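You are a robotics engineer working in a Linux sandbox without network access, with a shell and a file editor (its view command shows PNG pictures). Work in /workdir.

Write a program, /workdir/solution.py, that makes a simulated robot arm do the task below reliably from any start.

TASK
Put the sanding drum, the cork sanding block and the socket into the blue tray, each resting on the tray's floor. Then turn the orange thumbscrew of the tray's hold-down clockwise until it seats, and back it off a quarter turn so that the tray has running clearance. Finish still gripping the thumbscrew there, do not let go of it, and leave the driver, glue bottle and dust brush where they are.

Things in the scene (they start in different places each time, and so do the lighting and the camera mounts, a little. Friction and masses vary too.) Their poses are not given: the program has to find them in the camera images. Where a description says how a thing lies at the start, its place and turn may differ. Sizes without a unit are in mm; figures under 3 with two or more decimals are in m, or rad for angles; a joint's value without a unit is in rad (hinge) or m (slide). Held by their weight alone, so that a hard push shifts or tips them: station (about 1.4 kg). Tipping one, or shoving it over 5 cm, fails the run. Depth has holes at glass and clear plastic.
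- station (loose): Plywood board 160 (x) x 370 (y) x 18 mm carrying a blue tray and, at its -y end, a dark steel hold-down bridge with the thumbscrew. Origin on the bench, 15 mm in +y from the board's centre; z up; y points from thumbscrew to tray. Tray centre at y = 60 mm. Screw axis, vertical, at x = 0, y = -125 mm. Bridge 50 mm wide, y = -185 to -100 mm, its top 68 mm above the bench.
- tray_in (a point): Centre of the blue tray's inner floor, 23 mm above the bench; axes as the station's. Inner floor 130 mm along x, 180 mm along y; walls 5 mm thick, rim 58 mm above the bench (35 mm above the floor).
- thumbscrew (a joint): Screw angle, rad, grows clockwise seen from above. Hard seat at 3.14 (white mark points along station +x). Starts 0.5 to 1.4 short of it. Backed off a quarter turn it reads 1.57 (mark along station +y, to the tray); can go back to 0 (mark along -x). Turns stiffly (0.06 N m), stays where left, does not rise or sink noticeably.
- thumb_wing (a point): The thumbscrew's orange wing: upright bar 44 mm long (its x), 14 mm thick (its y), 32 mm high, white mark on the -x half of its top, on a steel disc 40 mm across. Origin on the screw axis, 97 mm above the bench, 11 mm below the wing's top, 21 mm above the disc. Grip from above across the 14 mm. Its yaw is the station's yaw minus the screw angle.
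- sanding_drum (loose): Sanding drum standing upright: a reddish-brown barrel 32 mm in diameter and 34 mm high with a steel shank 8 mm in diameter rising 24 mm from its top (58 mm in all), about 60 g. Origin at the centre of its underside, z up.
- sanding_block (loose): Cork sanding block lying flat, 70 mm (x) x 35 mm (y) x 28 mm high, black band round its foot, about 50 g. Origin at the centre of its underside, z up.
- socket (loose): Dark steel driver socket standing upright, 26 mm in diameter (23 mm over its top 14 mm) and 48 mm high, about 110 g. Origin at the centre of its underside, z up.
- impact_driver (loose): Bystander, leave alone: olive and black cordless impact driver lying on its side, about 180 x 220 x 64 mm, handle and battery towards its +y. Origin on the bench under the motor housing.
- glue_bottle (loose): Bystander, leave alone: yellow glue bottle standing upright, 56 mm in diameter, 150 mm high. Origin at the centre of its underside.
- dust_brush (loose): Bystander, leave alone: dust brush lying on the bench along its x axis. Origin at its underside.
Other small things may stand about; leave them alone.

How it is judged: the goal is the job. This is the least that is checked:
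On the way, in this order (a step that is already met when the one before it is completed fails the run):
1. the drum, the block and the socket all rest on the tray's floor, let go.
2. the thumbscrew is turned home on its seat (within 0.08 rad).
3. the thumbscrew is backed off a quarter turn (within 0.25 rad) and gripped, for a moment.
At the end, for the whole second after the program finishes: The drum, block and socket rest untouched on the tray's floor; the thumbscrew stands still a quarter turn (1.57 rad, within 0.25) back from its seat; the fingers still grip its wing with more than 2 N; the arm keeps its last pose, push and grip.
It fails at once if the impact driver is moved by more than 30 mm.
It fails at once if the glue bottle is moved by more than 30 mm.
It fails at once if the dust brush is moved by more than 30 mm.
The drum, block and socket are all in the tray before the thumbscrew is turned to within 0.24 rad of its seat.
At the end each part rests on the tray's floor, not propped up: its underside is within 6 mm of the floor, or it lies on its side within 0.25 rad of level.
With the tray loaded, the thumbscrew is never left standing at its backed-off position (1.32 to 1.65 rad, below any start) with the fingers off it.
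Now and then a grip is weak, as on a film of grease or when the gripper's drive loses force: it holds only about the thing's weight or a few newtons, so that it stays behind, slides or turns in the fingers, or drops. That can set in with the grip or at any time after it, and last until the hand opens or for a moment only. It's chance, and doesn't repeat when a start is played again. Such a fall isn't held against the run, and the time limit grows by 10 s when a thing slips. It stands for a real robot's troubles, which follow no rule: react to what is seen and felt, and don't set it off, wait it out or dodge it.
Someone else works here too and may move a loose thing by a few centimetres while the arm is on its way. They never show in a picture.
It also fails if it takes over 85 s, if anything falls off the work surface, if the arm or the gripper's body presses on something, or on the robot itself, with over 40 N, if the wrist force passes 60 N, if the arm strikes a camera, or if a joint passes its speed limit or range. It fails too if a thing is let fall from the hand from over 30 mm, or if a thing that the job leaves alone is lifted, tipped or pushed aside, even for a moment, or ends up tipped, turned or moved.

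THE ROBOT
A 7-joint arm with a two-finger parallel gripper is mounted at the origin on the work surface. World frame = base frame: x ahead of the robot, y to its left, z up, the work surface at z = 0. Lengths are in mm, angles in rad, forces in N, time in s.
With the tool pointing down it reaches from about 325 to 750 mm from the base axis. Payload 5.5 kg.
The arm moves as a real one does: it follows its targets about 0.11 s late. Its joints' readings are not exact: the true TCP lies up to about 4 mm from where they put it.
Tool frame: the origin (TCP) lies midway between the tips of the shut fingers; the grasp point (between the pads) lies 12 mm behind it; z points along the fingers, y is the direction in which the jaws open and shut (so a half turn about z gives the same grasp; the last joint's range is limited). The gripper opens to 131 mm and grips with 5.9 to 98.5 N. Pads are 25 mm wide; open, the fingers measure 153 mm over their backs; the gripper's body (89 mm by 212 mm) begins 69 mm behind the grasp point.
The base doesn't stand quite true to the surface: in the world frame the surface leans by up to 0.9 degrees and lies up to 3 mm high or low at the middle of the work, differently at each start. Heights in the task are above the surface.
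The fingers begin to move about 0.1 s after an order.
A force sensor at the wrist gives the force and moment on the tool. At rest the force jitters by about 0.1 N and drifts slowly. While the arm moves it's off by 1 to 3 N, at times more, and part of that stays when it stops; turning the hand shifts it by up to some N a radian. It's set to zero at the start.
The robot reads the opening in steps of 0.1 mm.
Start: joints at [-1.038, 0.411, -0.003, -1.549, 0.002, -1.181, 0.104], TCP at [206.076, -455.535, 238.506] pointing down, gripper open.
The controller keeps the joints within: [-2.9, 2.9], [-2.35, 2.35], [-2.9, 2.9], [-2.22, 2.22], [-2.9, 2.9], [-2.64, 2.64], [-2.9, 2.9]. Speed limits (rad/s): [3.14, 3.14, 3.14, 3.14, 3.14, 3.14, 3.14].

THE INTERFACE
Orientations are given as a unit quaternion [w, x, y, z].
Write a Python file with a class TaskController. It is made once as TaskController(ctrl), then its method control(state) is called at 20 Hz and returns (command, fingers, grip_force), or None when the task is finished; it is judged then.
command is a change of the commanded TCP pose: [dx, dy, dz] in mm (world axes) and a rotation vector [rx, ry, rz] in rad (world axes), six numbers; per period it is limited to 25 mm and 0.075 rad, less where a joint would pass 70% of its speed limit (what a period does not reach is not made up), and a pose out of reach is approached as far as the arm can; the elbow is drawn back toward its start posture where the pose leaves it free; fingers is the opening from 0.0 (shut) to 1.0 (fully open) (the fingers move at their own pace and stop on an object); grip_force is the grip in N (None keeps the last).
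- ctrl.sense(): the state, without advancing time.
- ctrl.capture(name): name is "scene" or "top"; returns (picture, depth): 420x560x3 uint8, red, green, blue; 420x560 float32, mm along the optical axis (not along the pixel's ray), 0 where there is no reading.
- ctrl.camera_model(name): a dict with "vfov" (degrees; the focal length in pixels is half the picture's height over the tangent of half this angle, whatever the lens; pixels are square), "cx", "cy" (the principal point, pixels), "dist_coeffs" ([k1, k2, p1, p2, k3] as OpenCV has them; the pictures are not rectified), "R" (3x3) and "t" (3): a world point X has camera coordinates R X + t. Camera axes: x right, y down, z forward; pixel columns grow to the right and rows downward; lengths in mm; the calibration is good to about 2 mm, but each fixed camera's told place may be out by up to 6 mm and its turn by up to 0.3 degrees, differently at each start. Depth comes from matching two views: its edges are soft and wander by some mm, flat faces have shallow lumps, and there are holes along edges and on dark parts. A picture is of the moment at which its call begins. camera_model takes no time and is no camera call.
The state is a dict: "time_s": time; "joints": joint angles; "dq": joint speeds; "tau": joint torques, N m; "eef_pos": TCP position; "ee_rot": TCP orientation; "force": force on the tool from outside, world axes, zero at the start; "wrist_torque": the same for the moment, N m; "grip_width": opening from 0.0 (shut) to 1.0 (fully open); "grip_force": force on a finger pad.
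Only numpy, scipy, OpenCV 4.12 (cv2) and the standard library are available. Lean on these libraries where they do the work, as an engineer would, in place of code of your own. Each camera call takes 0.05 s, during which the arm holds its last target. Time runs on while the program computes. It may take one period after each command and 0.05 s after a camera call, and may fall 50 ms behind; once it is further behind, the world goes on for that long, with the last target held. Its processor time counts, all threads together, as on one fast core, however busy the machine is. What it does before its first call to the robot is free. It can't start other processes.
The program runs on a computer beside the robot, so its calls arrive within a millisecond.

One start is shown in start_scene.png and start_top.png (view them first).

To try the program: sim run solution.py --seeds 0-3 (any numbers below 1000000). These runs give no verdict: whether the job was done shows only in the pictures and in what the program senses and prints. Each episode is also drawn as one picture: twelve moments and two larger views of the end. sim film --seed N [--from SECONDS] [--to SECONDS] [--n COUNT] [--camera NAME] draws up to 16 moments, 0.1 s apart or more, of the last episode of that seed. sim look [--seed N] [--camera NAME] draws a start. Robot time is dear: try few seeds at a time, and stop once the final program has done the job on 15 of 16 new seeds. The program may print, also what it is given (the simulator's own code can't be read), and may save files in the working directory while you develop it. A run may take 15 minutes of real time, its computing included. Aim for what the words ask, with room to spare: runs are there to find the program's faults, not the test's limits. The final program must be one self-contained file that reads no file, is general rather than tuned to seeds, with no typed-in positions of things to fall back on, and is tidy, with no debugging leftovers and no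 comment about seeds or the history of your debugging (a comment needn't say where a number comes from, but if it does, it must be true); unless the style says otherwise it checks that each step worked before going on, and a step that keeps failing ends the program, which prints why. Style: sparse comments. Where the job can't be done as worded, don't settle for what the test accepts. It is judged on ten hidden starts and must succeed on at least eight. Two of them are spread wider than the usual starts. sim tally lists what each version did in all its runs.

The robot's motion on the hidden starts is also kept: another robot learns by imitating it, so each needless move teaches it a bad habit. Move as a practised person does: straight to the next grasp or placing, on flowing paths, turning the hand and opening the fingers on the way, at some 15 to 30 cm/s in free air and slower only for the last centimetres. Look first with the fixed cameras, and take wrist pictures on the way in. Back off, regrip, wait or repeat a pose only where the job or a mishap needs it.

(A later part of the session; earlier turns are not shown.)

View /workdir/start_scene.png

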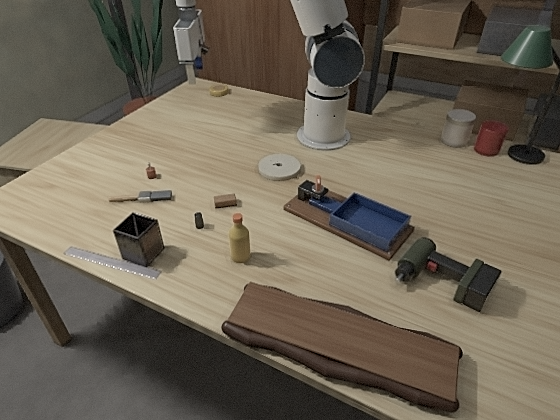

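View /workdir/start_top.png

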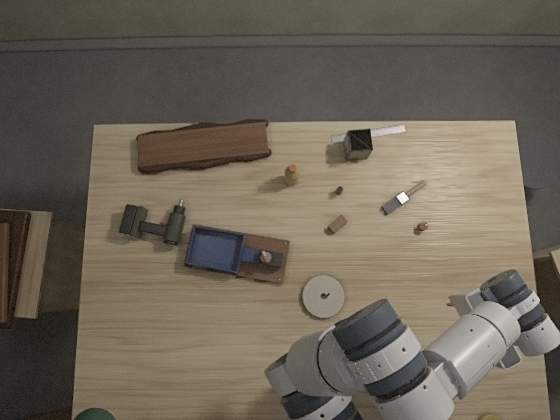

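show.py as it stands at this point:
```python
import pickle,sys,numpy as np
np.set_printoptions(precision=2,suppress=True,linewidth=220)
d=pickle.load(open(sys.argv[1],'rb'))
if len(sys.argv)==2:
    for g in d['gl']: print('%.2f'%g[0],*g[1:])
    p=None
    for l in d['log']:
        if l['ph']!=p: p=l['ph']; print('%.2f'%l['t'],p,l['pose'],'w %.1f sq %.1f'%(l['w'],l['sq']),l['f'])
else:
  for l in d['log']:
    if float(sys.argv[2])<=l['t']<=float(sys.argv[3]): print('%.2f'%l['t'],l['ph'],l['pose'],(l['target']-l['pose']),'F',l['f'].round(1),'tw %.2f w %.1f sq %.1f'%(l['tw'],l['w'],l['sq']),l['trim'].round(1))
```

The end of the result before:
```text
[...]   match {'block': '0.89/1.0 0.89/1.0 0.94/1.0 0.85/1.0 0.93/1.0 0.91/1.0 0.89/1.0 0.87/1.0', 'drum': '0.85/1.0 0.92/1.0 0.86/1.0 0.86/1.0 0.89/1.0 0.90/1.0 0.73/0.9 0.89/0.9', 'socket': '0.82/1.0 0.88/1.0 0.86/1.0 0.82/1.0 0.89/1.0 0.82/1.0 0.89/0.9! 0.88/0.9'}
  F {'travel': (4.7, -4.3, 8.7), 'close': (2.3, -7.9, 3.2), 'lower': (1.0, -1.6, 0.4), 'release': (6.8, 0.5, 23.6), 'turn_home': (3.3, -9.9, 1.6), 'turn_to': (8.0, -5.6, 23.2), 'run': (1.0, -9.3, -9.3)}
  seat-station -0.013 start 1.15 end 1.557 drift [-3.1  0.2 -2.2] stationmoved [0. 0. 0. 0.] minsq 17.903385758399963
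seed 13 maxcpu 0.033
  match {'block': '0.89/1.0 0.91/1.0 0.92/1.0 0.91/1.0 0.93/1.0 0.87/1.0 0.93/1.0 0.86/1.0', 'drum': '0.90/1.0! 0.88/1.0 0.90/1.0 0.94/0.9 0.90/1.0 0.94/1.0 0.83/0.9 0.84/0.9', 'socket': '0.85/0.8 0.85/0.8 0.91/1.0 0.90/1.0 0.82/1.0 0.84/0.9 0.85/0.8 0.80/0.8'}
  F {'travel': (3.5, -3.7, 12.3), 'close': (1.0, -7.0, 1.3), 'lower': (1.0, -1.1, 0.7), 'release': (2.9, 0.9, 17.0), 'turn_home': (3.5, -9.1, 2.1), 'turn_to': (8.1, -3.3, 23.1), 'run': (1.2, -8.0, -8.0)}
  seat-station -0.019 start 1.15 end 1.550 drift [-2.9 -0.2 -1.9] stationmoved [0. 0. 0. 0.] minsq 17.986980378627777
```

```bash
cd /workdir; python3 - <<'E'
import pickle
L=pickle.load(open('logs/seed8.pk','rb'))['log']
print([(round(l['t'],2),l['ph'],round(l['sq'],1),round(l['w'],1)) for l in L if l['op']==0 and l['sq']<17 and 'close' not in l['ph']])
E
python3 show.py logs/seed8.pk | cut -c1-100 | tail -22; python3 show.py logs/seed12.pk 5.2 6.4;python3 show.py logs/seed12.pk 25.3 27; python3 - <<'E'
import pickle,numpy as np
np.set_printoptions(precision=1,suppress=True)
for s in range(8,14):
  for g in pickle.load(open(f'/workdir/logs/seed{s}.pk','rb'))['gl']:
    for n,v in g[5].items():
        if abs(v[0]).max()>4: print(s,g[0],g[1],n,v)
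E
```

View /workdir/pics/film_25_8.png

```text
[(16.68, 'travel', 8.6, 25.5)]
2.13 close [ 374.11 -391.02   10.3    -0.91] w 62.0 sq 0.0 [-0.42 -0.08  0.01]
2.33 travel [ 374.14 -390.78   10.81   -0.91] w 34.8 sq 18.0 [ 0.01 -0.18 -0.1 ]
6.38 lower [607.23 369.9   39.79   0.2 ] w 34.8 sq 18.0 [ 0.28 -0.13 -0.56]
6.48 release [607.6  369.19  34.94   0.2 ] w 34.8 sq 18.0 [-2.11 -0.49 12.85]
6.68 travel [607.18 370.04  34.97   0.2 ] w 45.7 sq 0.0 [-0.47 -0.38 -0.16]
9.38 close/wait [657.33 -65.09  12.07   0.2 ] w 64.0 sq 0.0 [ 0.72  0.48 -0.1 ]
9.53 close [656.11 -68.73   9.92   0.2 ] w 58.8 sq 0.0 [-0.31 -0.17  0.57]
9.73 travel [654.57 -70.87   9.57   0.2 ] w 31.5 sq 18.0 [ 0.24 -0.3  -0.22]
12.13 lower [607.87 289.43  35.27   0.2 ] w 31.5 sq 18.0 [-0.57 -0.57 -0.69]
12.18 release [607.85 289.29  33.75   0.2 ] w 31.5 sq 18.0 [-2.21 -1.    7.55]
12.38 travel [607.04 290.1   32.7    0.2 ] w 42.4 sq 0.0 [-0.55 -0.62  0.24]
15.28 close/wait [ 537.21 -207.64   13.53    0.2 ] w 58.0 sq 0.0 [ 0.48  0.52 -0.94]
15.43 close [ 537.38 -207.62   11.55    0.2 ] w 52.9 sq 0.0 [-0.07 -0.01  0.83]
15.63 travel [ 536.57 -208.83   11.6     0.21] w 25.4 sq 18.0 [ 0.31  0.06 -0.2 ]
18.58 lower [648.14 301.41  38.68   0.2 ] w 25.4 sq 18.0 [ 0.55 -0.05 -0.74]
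18.63 release [648.11 301.45  36.62   0.2 ] w 25.4 sq 18.0 [-2.92 -1.77 11.93]
18.83 travel [647.06 301.28  34.18   0.2 ] w 36.3 sq 0.0 [-0.43  0.02 -0.51]
20.73 close/wait [662.52 154.63  88.74   1.25] w 48.0 sq 0.0 [-0.11 -0.47 -1.43]
20.88 close [660.89 156.67  85.27   1.25] w 42.9 sq 0.0 [-0.02  0.26  0.44]
21.08 turn_home [662.84 158.81  86.51   1.25] w 13.9 sq 29.6 [-0.82  1.36 -6.98]
22.48 turn_to [662.52 159.16  86.41   0.2 ] w 13.9 sq 29.9 [-2.12  0.5   0.48]
24.48 run [661.03 157.99  86.47   1.77] w 13.9 sq 30.0 [ 1.48  1.13 -5.26]
5.24 travel [616.54  80.41 146.27   0.24] [ 6.09 42.67 -4.1   0.  ] F [ 0.3  0.4 -0.3] tw -0.00 w 34.8 sq 17.9 [-0.8 -1.4 -8.2]
5.29 travel [618.33  93.35 145.73   0.24] [ 6.03 42.27 -6.53  0.  ] F [ 0.4 -0.3  0.2] tw 0.00 w 34.8 sq 17.9 [-0.8 -1.4 -8.5]
5.34 travel [620.34 106.3  144.99   0.24] [ 5.71 41.57 -9.79  0.  ] F [ 0.5 -0.3  0.2] tw -0.01 w 34.8 sq 17.9 [-0.8 -1.4 -8.6]
5.39 travel [622.46 119.19 143.46   0.24] [  5.25  40.82 -12.59   0.  ] F [0.7 0.5 0.1] tw 0.00 w 34.8 sq 17.9 [-0.8 -1.4 -8.7]
5.44 travel [624.4  131.92 140.66   0.24] [  4.99  40.21 -14.17   0.  ] F [ 0.1 -0.2  0.2] tw 0.00 w 34.8 sq 17.9 [-0.9 -1.4 -8.8]
5.49 travel [626.01 144.27 136.74   0.24] [  5.05  39.99 -14.62   0.  ] F [-0.6 -0.3 -0.3] tw -0.01 w 34.8 sq 17.9 [-0.9 -1.4 -8.8]
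5.54 travel [627.41 156.37 132.22   0.24] [  5.32  40.02 -14.48   0.  ] F [ 0.   0.5 -0.1] tw 0.01 w 34.8 sq 17.9 [-0.9 -1.4 -8.8]
5.59 travel [628.84 168.36 127.58   0.24] [  6.56  47.43 -16.85   0.  ] F [ 0.2 -1.1 -0.7] tw -0.00 w 34.8 sq 17.9 [-0.9 -1.4 -8.8]
5.64 travel [630.42 180.37 123.06   0.24] [  7.6   54.4  -19.29   0.  ] F [-0.3  0.3 -1.7] tw -0.00 w 34.8 sq 17.9 [-0.9 -1.4 -8.8]
5.74 travel [634.1  207.04 113.     0.24] [  5.31  37.86 -13.46   0.  ] F [ 1.   2.9 -1.8] tw 0.01 w 34.8 sq 17.9 [-0.8 -1.1 -8.8]
5.79 travel [634.33 217.82 108.91   0.24] [  6.18  35.06 -14.29   0.  ] F [-1.4 -0.   0.1] tw -0.00 w 34.8 sq 17.9 [-0.6 -0.6 -8.9]
5.84 travel [637.78 228.55 105.46   0.24] [  3.43  29.44 -16.92   0.  ] F [ 2.2 -2.1  2. ] tw -0.01 w 34.8 sq 17.9 [-0.6 -0.2 -9. ]
5.89 travel [639.37 240.73 100.45   0.24] [  2.22  19.99 -19.68   0.  ] F [1.8 0.9 0.8] tw -0.00 w 34.8 sq 17.9 [-0.7 -0.1 -8.9]
5.94 travel [639.65 251.39  94.68   0.24] [  2.07  10.27 -21.16  -0.  ] F [0.6 2.5 0.4] tw -0.00 w 34.8 sq 17.9 [-0.6 -0.2 -8.8]
5.99 travel [639.14 257.3   87.99   0.24] [  2.62   4.63 -20.28  -0.  ] F [-0.8  0.8  0.9] tw -0.00 w 34.8 sq 17.9 [-0.4 -0.3 -8.5]
6.04 travel [639.32 259.98  79.72   0.24] [  2.45   2.05 -17.51  -0.  ] F [ 0.4  0.9 -0.2] tw -0.00 w 34.8 sq 17.9 [-0.1 -0.3 -8.1]
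6.09 travel [639.23 260.83  71.27   0.24] [  2.54   1.24 -14.56  -0.  ] F [-0.7 -1.3  0.2] tw -0.00 w 34.8 sq 17.9 [ 0.2 -0.2 -7.6]
6.14 travel [639.86 261.39  64.53   0.24] [  1.92   0.69 -13.31  -0.  ] F [-0.8 -0.9 -0.2] tw 0.01 w 34.8 sq 17.9 [ 0.4 -0.2 -7.1]
6.19 travel [640.94 262.12  59.26   0.24] [  0.84  -0.03 -13.55   0.  ] F [-0.2 -0.4  0.1] tw 0.01 w 34.8 sq 17.9 [ 0.5 -0.2 -6.6]
6.24 travel [641.85 262.92  54.33   0.24] [ -0.07  -0.83 -13.35   0.  ] F [-0.3  0.5  0.4] tw 0.00 w 34.8 sq 17.9 [ 0.5 -0.3 -6.1]
6.29 travel [642.69 262.87  49.47   0.24] [ -0.91  -0.78 -11.58   0.  ] F [-0.8  0.2  0.1] tw 0.00 w 34.8 sq 17.9 [ 0.3 -0.3 -5.7]
6.34 travel [643.45 262.19  44.81   0.24] [-1.67 -0.11 -8.19  0.  ] F [ 0.9 -0.2 -0.1] tw 0.00 w 34.8 sq 17.9 [ 0.1 -0.4 -5.4]
6.39 lower [643.1  261.21  40.26   0.24] [-1.32  0.88 -4.24  0.  ] F [ 0.6 -0.7 -0.6] tw -0.01 w 34.8 sq 17.9 [-0.  -0.2 -5.2]
8 8.1333 scene block (array([ 5.8, -3.8,  0. ,  0. ]), 0.9, 0.98)
8 8.5333 top drum (array([ 7.8, 13.1,  0. ,  0. ]), 0.76, 0.81)
9 2.1 scene drum (array([-18.4, -10.5,   0. ,   0. ]), 0.88, 1.0)
9 13.45 scene drum (array([5.3, 1.6, 0. , 0. ]), 0.83, 1.0)
10 8.575 scene block (array([ 5.8, -2.1,  0. ,  0.1]), 0.89, 0.88)
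11 17.7417 scene drum (array([ 4.4, -4.2,  0. ,  0. ]), 0.79, 0.99)
12 20.1917 scene socket (array([ 4.8, -2.6,  0. ,  0. ]), 0.89, 0.89)
13 2.3417 scene drum (array([-16.8, -25.6,   0. ,   0. ]), 0.9, 1.0)
```

```text
The path /workdir/pics/film_25_8.png does not exist. Please provide a valid path.
```

```bash
cd /workdir; cat > t4.py <<'E'
import pickle,sys
exec(open('solution.py').read())
np.set_printoptions(precision=1,suppress=True,linewidth=200)
class C:
    def __init__(s,d): s.d=d;s.k=0
    def camera_model(s,n): return s.d['m'][n]
    def capture(s,n): s.k+=1; return s.d['shots'][s.k-1][2]
    def sense(s): return s.d['shots'][0][1]
A=[];Z=[]
for sd in sys.argv[1:]:
    d=pickle.load(open(f'logs/seed{sd}.pk','rb')); b=Bench(C(d)); L=d['log']
    rel=[L[i+2] for i in range(1,len(L)) if L[i]['ph']=='release' and L[i-1]['ph']!='release']
    out=[]
    for nm in b.parts: b.parts[nm]=b.parts[nm]._replace(pose=L[-1]['parts'][nm])
    cam=b.cameras['scene']; views=[View(cam,*s[2]) for s in d['shots'][-4:] if s[0]=='scene']
    for l in rel:
        nm=min(b.parts,key=lambda n:np.hypot(*(b.parts[n].pose-l['pose'])[:2])); p=b.parts[nm]
        e=np.mean([v.refine(v.match(b.background(cam,nm),p.rest,p.pose,[p.pose[3]])).pose for v in views],0)
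        out.append((nm,(e-l['pose'])[:2],to_local(l['pose'],e[:3])[:2],round(l['pose'][3],1))); A.append((e-l['pose'])[:2])
    z=((np.array([500,0,0])-d['gl'][-1][3]-b.shift)@b.turn)[2]; Z.append(z)
    print(sd,*out,'benchz %.1f'%z)
print(np.mean(A,0),np.std(A,0),np.mean(Z),np.std(Z))
E
python3 t4.py 2 3 4 5 6 7 8 9 10 11 12 13; ls pics | tail -30
```

```text
2 benchz -3.1
3 benchz -4.6
4 benchz 2.5
5 benchz -1.9
6 benchz 3.0
7 benchz -1.7
8 ('block', array([ 4.5, -3.7]), array([ 3.7, -4.5]), np.float64(0.2)) ('drum', array([ 1.4, -2.6]), array([ 0.9, -2.8]), np.float64(0.2)) ('socket', array([ 1.9, -2.3]), array([ 1.4, -2.6]), np.float64(0.2)) benchz -1.5
9 ('block', array([-0.9, -0.5]), array([-1. , -0.3]), np.float64(0.2)) ('drum', array([3.6, 1.1]), array([3.8, 0.4]), np.float64(0.2)) ('socket', array([-6.1, -1.4]), array([-6.2, -0.2]), np.float64(0.2)) benchz -1.3
10 ('block', array([ 5.2, -2.4]), array([ 5.6, -1. ]), np.float64(-0.2)) ('drum', array([ 2.1, -0.1]), array([2.1, 0.4]), np.float64(-0.2)) ('socket', array([ 1.5, -3.2]), array([ 2.2, -2.8]), np.float64(-0.2)) benchz 1.1
11 ('block', array([ 1.1, -2.7]), array([2.2, 1.9]), np.float64(-1.9)) ('drum', array([ 4.2, -2.8]), array([ 4.3, -2.5]), np.float64(-0.1)) ('socket', array([-3.2, -4.1]), array([-1.8, -4.9]), np.float64(-0.3)) benchz -2.7
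12 ('block', array([-0.2, -3.5]), array([-1. , -3.4]), np.float64(0.2)) ('drum', array([ 1.9, -1.1]), array([-0.1, -2.2]), np.float64(1.1)) ('socket', array([ 2.5, -3.5]), array([ 3.2, -2.8]), np.float64(-0.2)) benchz 0.3
13 ('block', array([ 3.4, -0.1]), array([0.4, 3.4]), np.float64(-1.5)) ('drum', array([ 0.5, -2.6]), array([2.6, 0.3]), np.float64(-1.5)) ('socket', array([-1.8, -1.3]), array([-1.5, -1.5]), np.float64(-0.2)) benchz -1.6
[ 1.2 -2. ] [2.8 1.4] -0.9560073654423239 2.1769973485859633
film_20_0.png
film_20_1.png
film_20_2.png
film_20_3.png
film_22_0.png
film_22_1.png
film_28_2.png
film_28_3.png
film_28_4.png
film_28_5.png
film_28_6.png
film_28_7.png
film_29_7.png
film_35_10.png
film_35_11.png
film_35_12.png
film_35_13.png
film_35_8.png
film_35_9.png
part_0_7.png
```

```bash
cd /workdir; cat > t5.py <<'E'
import pickle,sys,numpy as np
np.set_printoptions(precision=1,suppress=True,linewidth=200)
for sd in sys.argv[1:]:
    L=pickle.load(open(f'logs/seed{sd}.pk','rb'))['log']
    print(sd,*[(L[i]['pose']-L[i]['target'])[:3] for i in range(1,len(L)) if L[i]['sq']>5 and L[i-1]['sq']<1])
E
python3 t5.py 8 9 10 11 12 13; python3 show.py logs/seed8.pk 8.4 9.9;python3 show.py logs/seed12.pk 24 27 | tail -14
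```

View /workdir/pics/film_35_8.png

```text
8 [-1.5 -0.6  0.6] [-0.5 -0.2 -1.5] [-0.3  2.1 -1.5] [-1.1  0.8 -1.5]
9 [ 1.1 -0.6  0.5] [-5.1 -0.1 -2.9] [-0.5  0.6 -1. ] [-0.8  1.6 -1. ]
10 [-0.6 -2.5  2.6] [-1.1  1.3 -0.9] [-3.   1.5 -2.3] [-3.3 -1.9 -3.2]
11 [-1.3 -0.3 -1.4] [-1.2 -0.1 -1.5] [-0.7 -2.1 -0.1] [-3.4 -0.8 -2.7]
12 [ 0.6 -1.   2.1] [-4.3  0.9 -2.9] [-0.9 -0.9 -1. ] [-2.2  0.7 -2.3]
13 [ 1.2 -0.5 -0.1] [-3.3 -1.3 -2.8] [-1.6 -0.  -1.5] [-1.5  0.5 -2. ]
8.43 travel [638.37  42.57 120.43   0.2 ] [  1.17 -40.23 -16.84   0.  ] F [ 0.5 -0.1  0. ] tw -0.02 w 64.0 sq 0.0 [-1.4  3.  -7.5]
8.48 travel [639.12  29.46 116.25   0.2 ] [  2.24 -46.98 -18.57   0.  ] F [-0.  -0.1 -1.5] tw -0.01 w 64.0 sq 0.0 [-1.7  3.2 -8. ]
8.53 travel [639.92  16.97 111.93   0.2 ] [  4.61 -46.53 -20.19   0.  ] F [-0.9  0.6 -0.3] tw -0.02 w 64.0 sq 0.0 [-1.9  3.4 -8.4]
8.63 travel [641.27 -10.36 102.5    0.2 ] [  5.9  -29.23 -15.8    0.  ] F [ 0.3 -1.9  0.3] tw -0.02 w 64.0 sq 0.0 [-2.   3.3 -8.7]
8.68 travel [640.88 -20.66  98.4    0.2 ] [  9.07 -29.49 -17.34   0.01] F [-0.  -2.2  0.9] tw -0.01 w 64.0 sq 0.0 [-1.8  3.1 -9.1]
8.73 travel [642.1  -26.33  92.93   0.2 ] [ 10.14 -32.53 -17.6    0.  ] F [-0.1  3.1  0.3] tw -0.02 w 64.0 sq 0.0 [-1.5  2.9 -9.1]
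8.78 travel [643.62 -35.35  86.5    0.2 ] [ 10.82 -31.86 -22.13   0.  ] F [-0.5  3.5 -0.8] tw -0.02 w 64.0 sq 0.0 [-1.2  2.8 -8.9]
8.83 travel [646.01 -48.16  80.85   0.2 ] [  9.09 -21.57 -29.36   0.01] F [-0.8 -0.7 -1.4] tw -0.02 w 64.0 sq 0.0 [-0.8  2.9 -8.7]
8.93 travel [650.18 -68.56  66.06   0.19] [  5.    -1.45 -20.83   0.01] F [ 1.5 -2.8 -2. ] tw -0.01 w 64.0 sq 0.0 [-0.4  3.3 -8.5]
8.98 travel [650.85 -71.82  58.73   0.19] [  4.35   1.72 -18.99   0.01] F [-0.1 -2.2  0.7] tw -0.01 w 64.0 sq 0.0 [ 0.   3.8 -8.4]
9.03 travel [653.12 -70.66  50.72   0.19] [  2.09   0.52 -16.49   0.01] F [ 2.2 -0.7  0.6] tw -0.01 w 64.0 sq 0.0 [ 0.2  3.9 -8.1]
9.08 travel [653.16 -68.    42.     0.2 ] [  2.05  -2.15 -13.27   0.  ] F [-0.7  1.7 -0.4] tw -0.02 w 64.0 sq 0.0 [ 0.5  3.7 -7.6]
9.13 travel [653.64 -67.57  35.37   0.2 ] [  1.57  -2.58 -12.14   0.  ] F [ 0.5 -0.2 -0.6] tw -0.01 w 64.0 sq 0.0 [ 0.7  3.4 -7.1]
9.18 travel [654.77 -68.22  30.35   0.2 ] [  0.44  -1.93 -12.48   0.  ] F [-0.3 -0.7  0.2] tw -0.01 w 64.0 sq 0.0 [ 0.7  3.2 -6.7]
9.23 travel [655.79 -67.54  25.36   0.2 ] [ -0.58  -2.61 -11.53   0.  ] F [-0.2  0.1 -0.3] tw -0.01 w 64.0 sq 0.0 [ 0.7  2.8 -6.2]
9.28 travel [656.58 -66.26  20.37   0.2 ] [-1.37 -3.89 -8.85 -0.  ] F [-0.1  1.3  0.5] tw -0.01 w 64.0 sq 0.0 [ 0.5  2.4 -5.7]
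9.33 travel [657.2  -65.41  15.79   0.2 ] [-1.99 -4.73 -4.79 -0.  ] F [ 0.1  0.5 -0.3] tw -0.02 w 64.0 sq 0.0 [ 0.3  1.9 -5.3]
9.38 close/wait [657.33 -65.09  12.07   0.2 ] [-2.12 -5.06 -1.07 -0.  ] F [ 0.7  0.5 -0.1] tw -0.01 w 64.0 sq 0.0 [ 0.   1.4 -4.9]
9.43 close/wait [656.94 -65.69   9.95   0.2 ] [-1.73 -4.45  1.05 -0.  ] F [-0.   0.5 -1.3] tw -0.01 w 64.0 sq 0.0 [-0.2  0.9 -4.6]
9.48 close/wait [656.29 -67.2    9.47   0.2 ] [-1.08 -2.95  1.53 -0.  ] F [-0.6  0.3 -0.4] tw -0.01 w 64.0 sq 0.0 [-0.3  0.6 -4.4]
9.53 close [656.11 -68.73   9.92   0.2 ] [-0.9  -1.42  1.08 -0.  ] F [-0.3 -0.2  0.6] tw -0.01 w 58.8 sq 0.0 [-0.4  0.4 -4.3]
9.58 close [655.8  -69.51   9.9    0.2 ] [-0.58 -0.64  1.1  -0.  ] F [ 0.3 -0.2  0.8] tw -0.01 w 49.5 sq 0.0 [-0.5  0.3 -4.2]
9.63 close [655.04 -69.82   9.49   0.2 ] [ 0.17 -0.33  1.51 -0.  ] F [-0.1 -0.   0.1] tw -0.02 w 38.6 sq 0.0 [-0.5  0.3 -4. ]
9.68 close [654.72 -70.31   9.51   0.2 ] [ 0.49  0.16  1.49 -0.  ] F [-0.3  0.1 -0.1] tw -0.01 w 31.5 sq 18.0 [-0.4  0.3 -3.8]
9.73 travel [654.57 -70.87   9.57   0.2 ] [ 0.64  0.74  2.78 -0.  ] F [ 0.2 -0.3 -0.2] tw -0.02 w 31.5 sq 18.0 [-0.4  0.4 -3.6]
9.78 travel [654.39 -71.22   9.53   0.2 ] [ 0.81  1.14  6.42 -0.  ] F [ 0.3 -0.4 -0.2] tw -0.02 w 31.5 sq 18.0 [-0.3  0.5 -3.5]
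9.83 travel [654.21 -71.08   9.54   0.2 ] [ 0.97  1.14 12.26 -0.  ] F [ 0.2  0.  -0.3] tw -0.01 w 31.5 sq 18.0 [-0.1  0.7 -3.3]
9.88 travel [653.53 -70.74   9.73   0.2 ] [ 1.58  1.37 20.14 -0.  ] F [ 1.4 -0.1 -1.1] tw -0.01 w 31.5 sq 18.0 [ 0.1  0.7 -3. ]
24.19 turn_to [592.73  55.25  85.65   1.01] [ 0.28 -1.25  2.94  0.18] F [0.8 0.7 0.2] tw -0.08 w 13.9 sq 30.0 [ 0.2  1.8 -4.6]
24.24 turn_to [592.72  55.27  85.64   1.07] [ 0.29 -1.28  2.95  0.17] F [ 0.1  0.6 -0.3] tw -0.08 w 13.9 sq 30.0 [ 0.2  1.8 -4.6]
24.29 turn_to [592.7   55.27  85.63   1.12] [ 0.31 -1.27  2.96  0.16] F [0.3 0.4 0.5] tw -0.08 w 13.9 sq 30.0 [ 0.2  1.8 -4.6]
24.34 turn_to [592.71  55.28  85.64   1.18] [ 0.3  -1.28  2.95  0.13] F [-0.3  0.9  1.2] tw -0.07 w 13.9 sq 30.0 [ 0.2  1.8 -4.6]
24.39 turn_to [592.69  55.28  85.64   1.22] [ 0.32 -1.29  2.95  0.11] F [-1.2  0.6  1.5] tw -0.07 w 13.9 sq 30.0 [ 0.2  1.8 -4.6]
24.44 turn_to [592.68  55.3   85.63   1.26] [ 0.33 -1.31  2.96  0.07] F [-1.3  1.2  1.6] tw -0.07 w 13.9 sq 30.0 [ 0.2  1.8 -4.6]
24.49 turn_to [592.68  55.31  85.64   1.29] [ 0.33 -1.31  2.96  0.04] F [-1.3  1.2  1.7] tw -0.06 w 13.9 sq 30.0 [ 0.2  1.8 -4.6]
24.54 turn_to [592.67  55.29  85.63   1.31] [ 0.32 -1.29  2.99  0.02] F [-2.1  1.7  2.3] tw -0.07 w 13.9 sq 30.0 [ 0.2  1.8 -4.6]
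24.59 turn_to [592.66  55.31  85.63   1.32] [ 0.33 -1.31  3.    0.01] F [-1.5  0.   1.5] tw -0.06 w 13.9 sq 30.0 [ 0.2  1.8 -4.6]
24.64 turn_to [592.67  55.32  85.63   1.32] [ 0.32 -1.32  3.03  0.01] F [-1.7  1.1  2.4] tw -0.07 w 13.9 sq 30.0 [ 0.2  1.8 -4.6]
24.69 turn_to [592.66  55.32  85.64   1.33] [ 0.32 -1.32  3.02  0.  ] F [-0.1  0.7  0.1] tw -0.06 w 13.9 sq 30.0 [ 0.2  1.8 -4.6]
24.74 turn_to [592.58  55.32  85.68   1.33] [ 0.47 -1.31  2.87  0.  ] F [ 3.5  1.4 -4.7] tw -0.06 w 13.9 sq 30.0 [ 0.2  1.8 -4.6]
24.79 turn_to [591.61  55.02  85.69   1.33] [ 1.46 -1.01  2.71  0.  ] F [ 2.1  1.7 -5.6] tw -0.06 w 13.9 sq 30.0 [ 0.2  1.8 -4.6]
24.84 run [590.91  54.74  85.72   1.33] [ 2.17 -0.73  2.69  0.  ] F [ 0.6  1.  -9.3] tw -0.06 w 13.9 sq 30.0 [ 0.2  1.8 -4.6]
```

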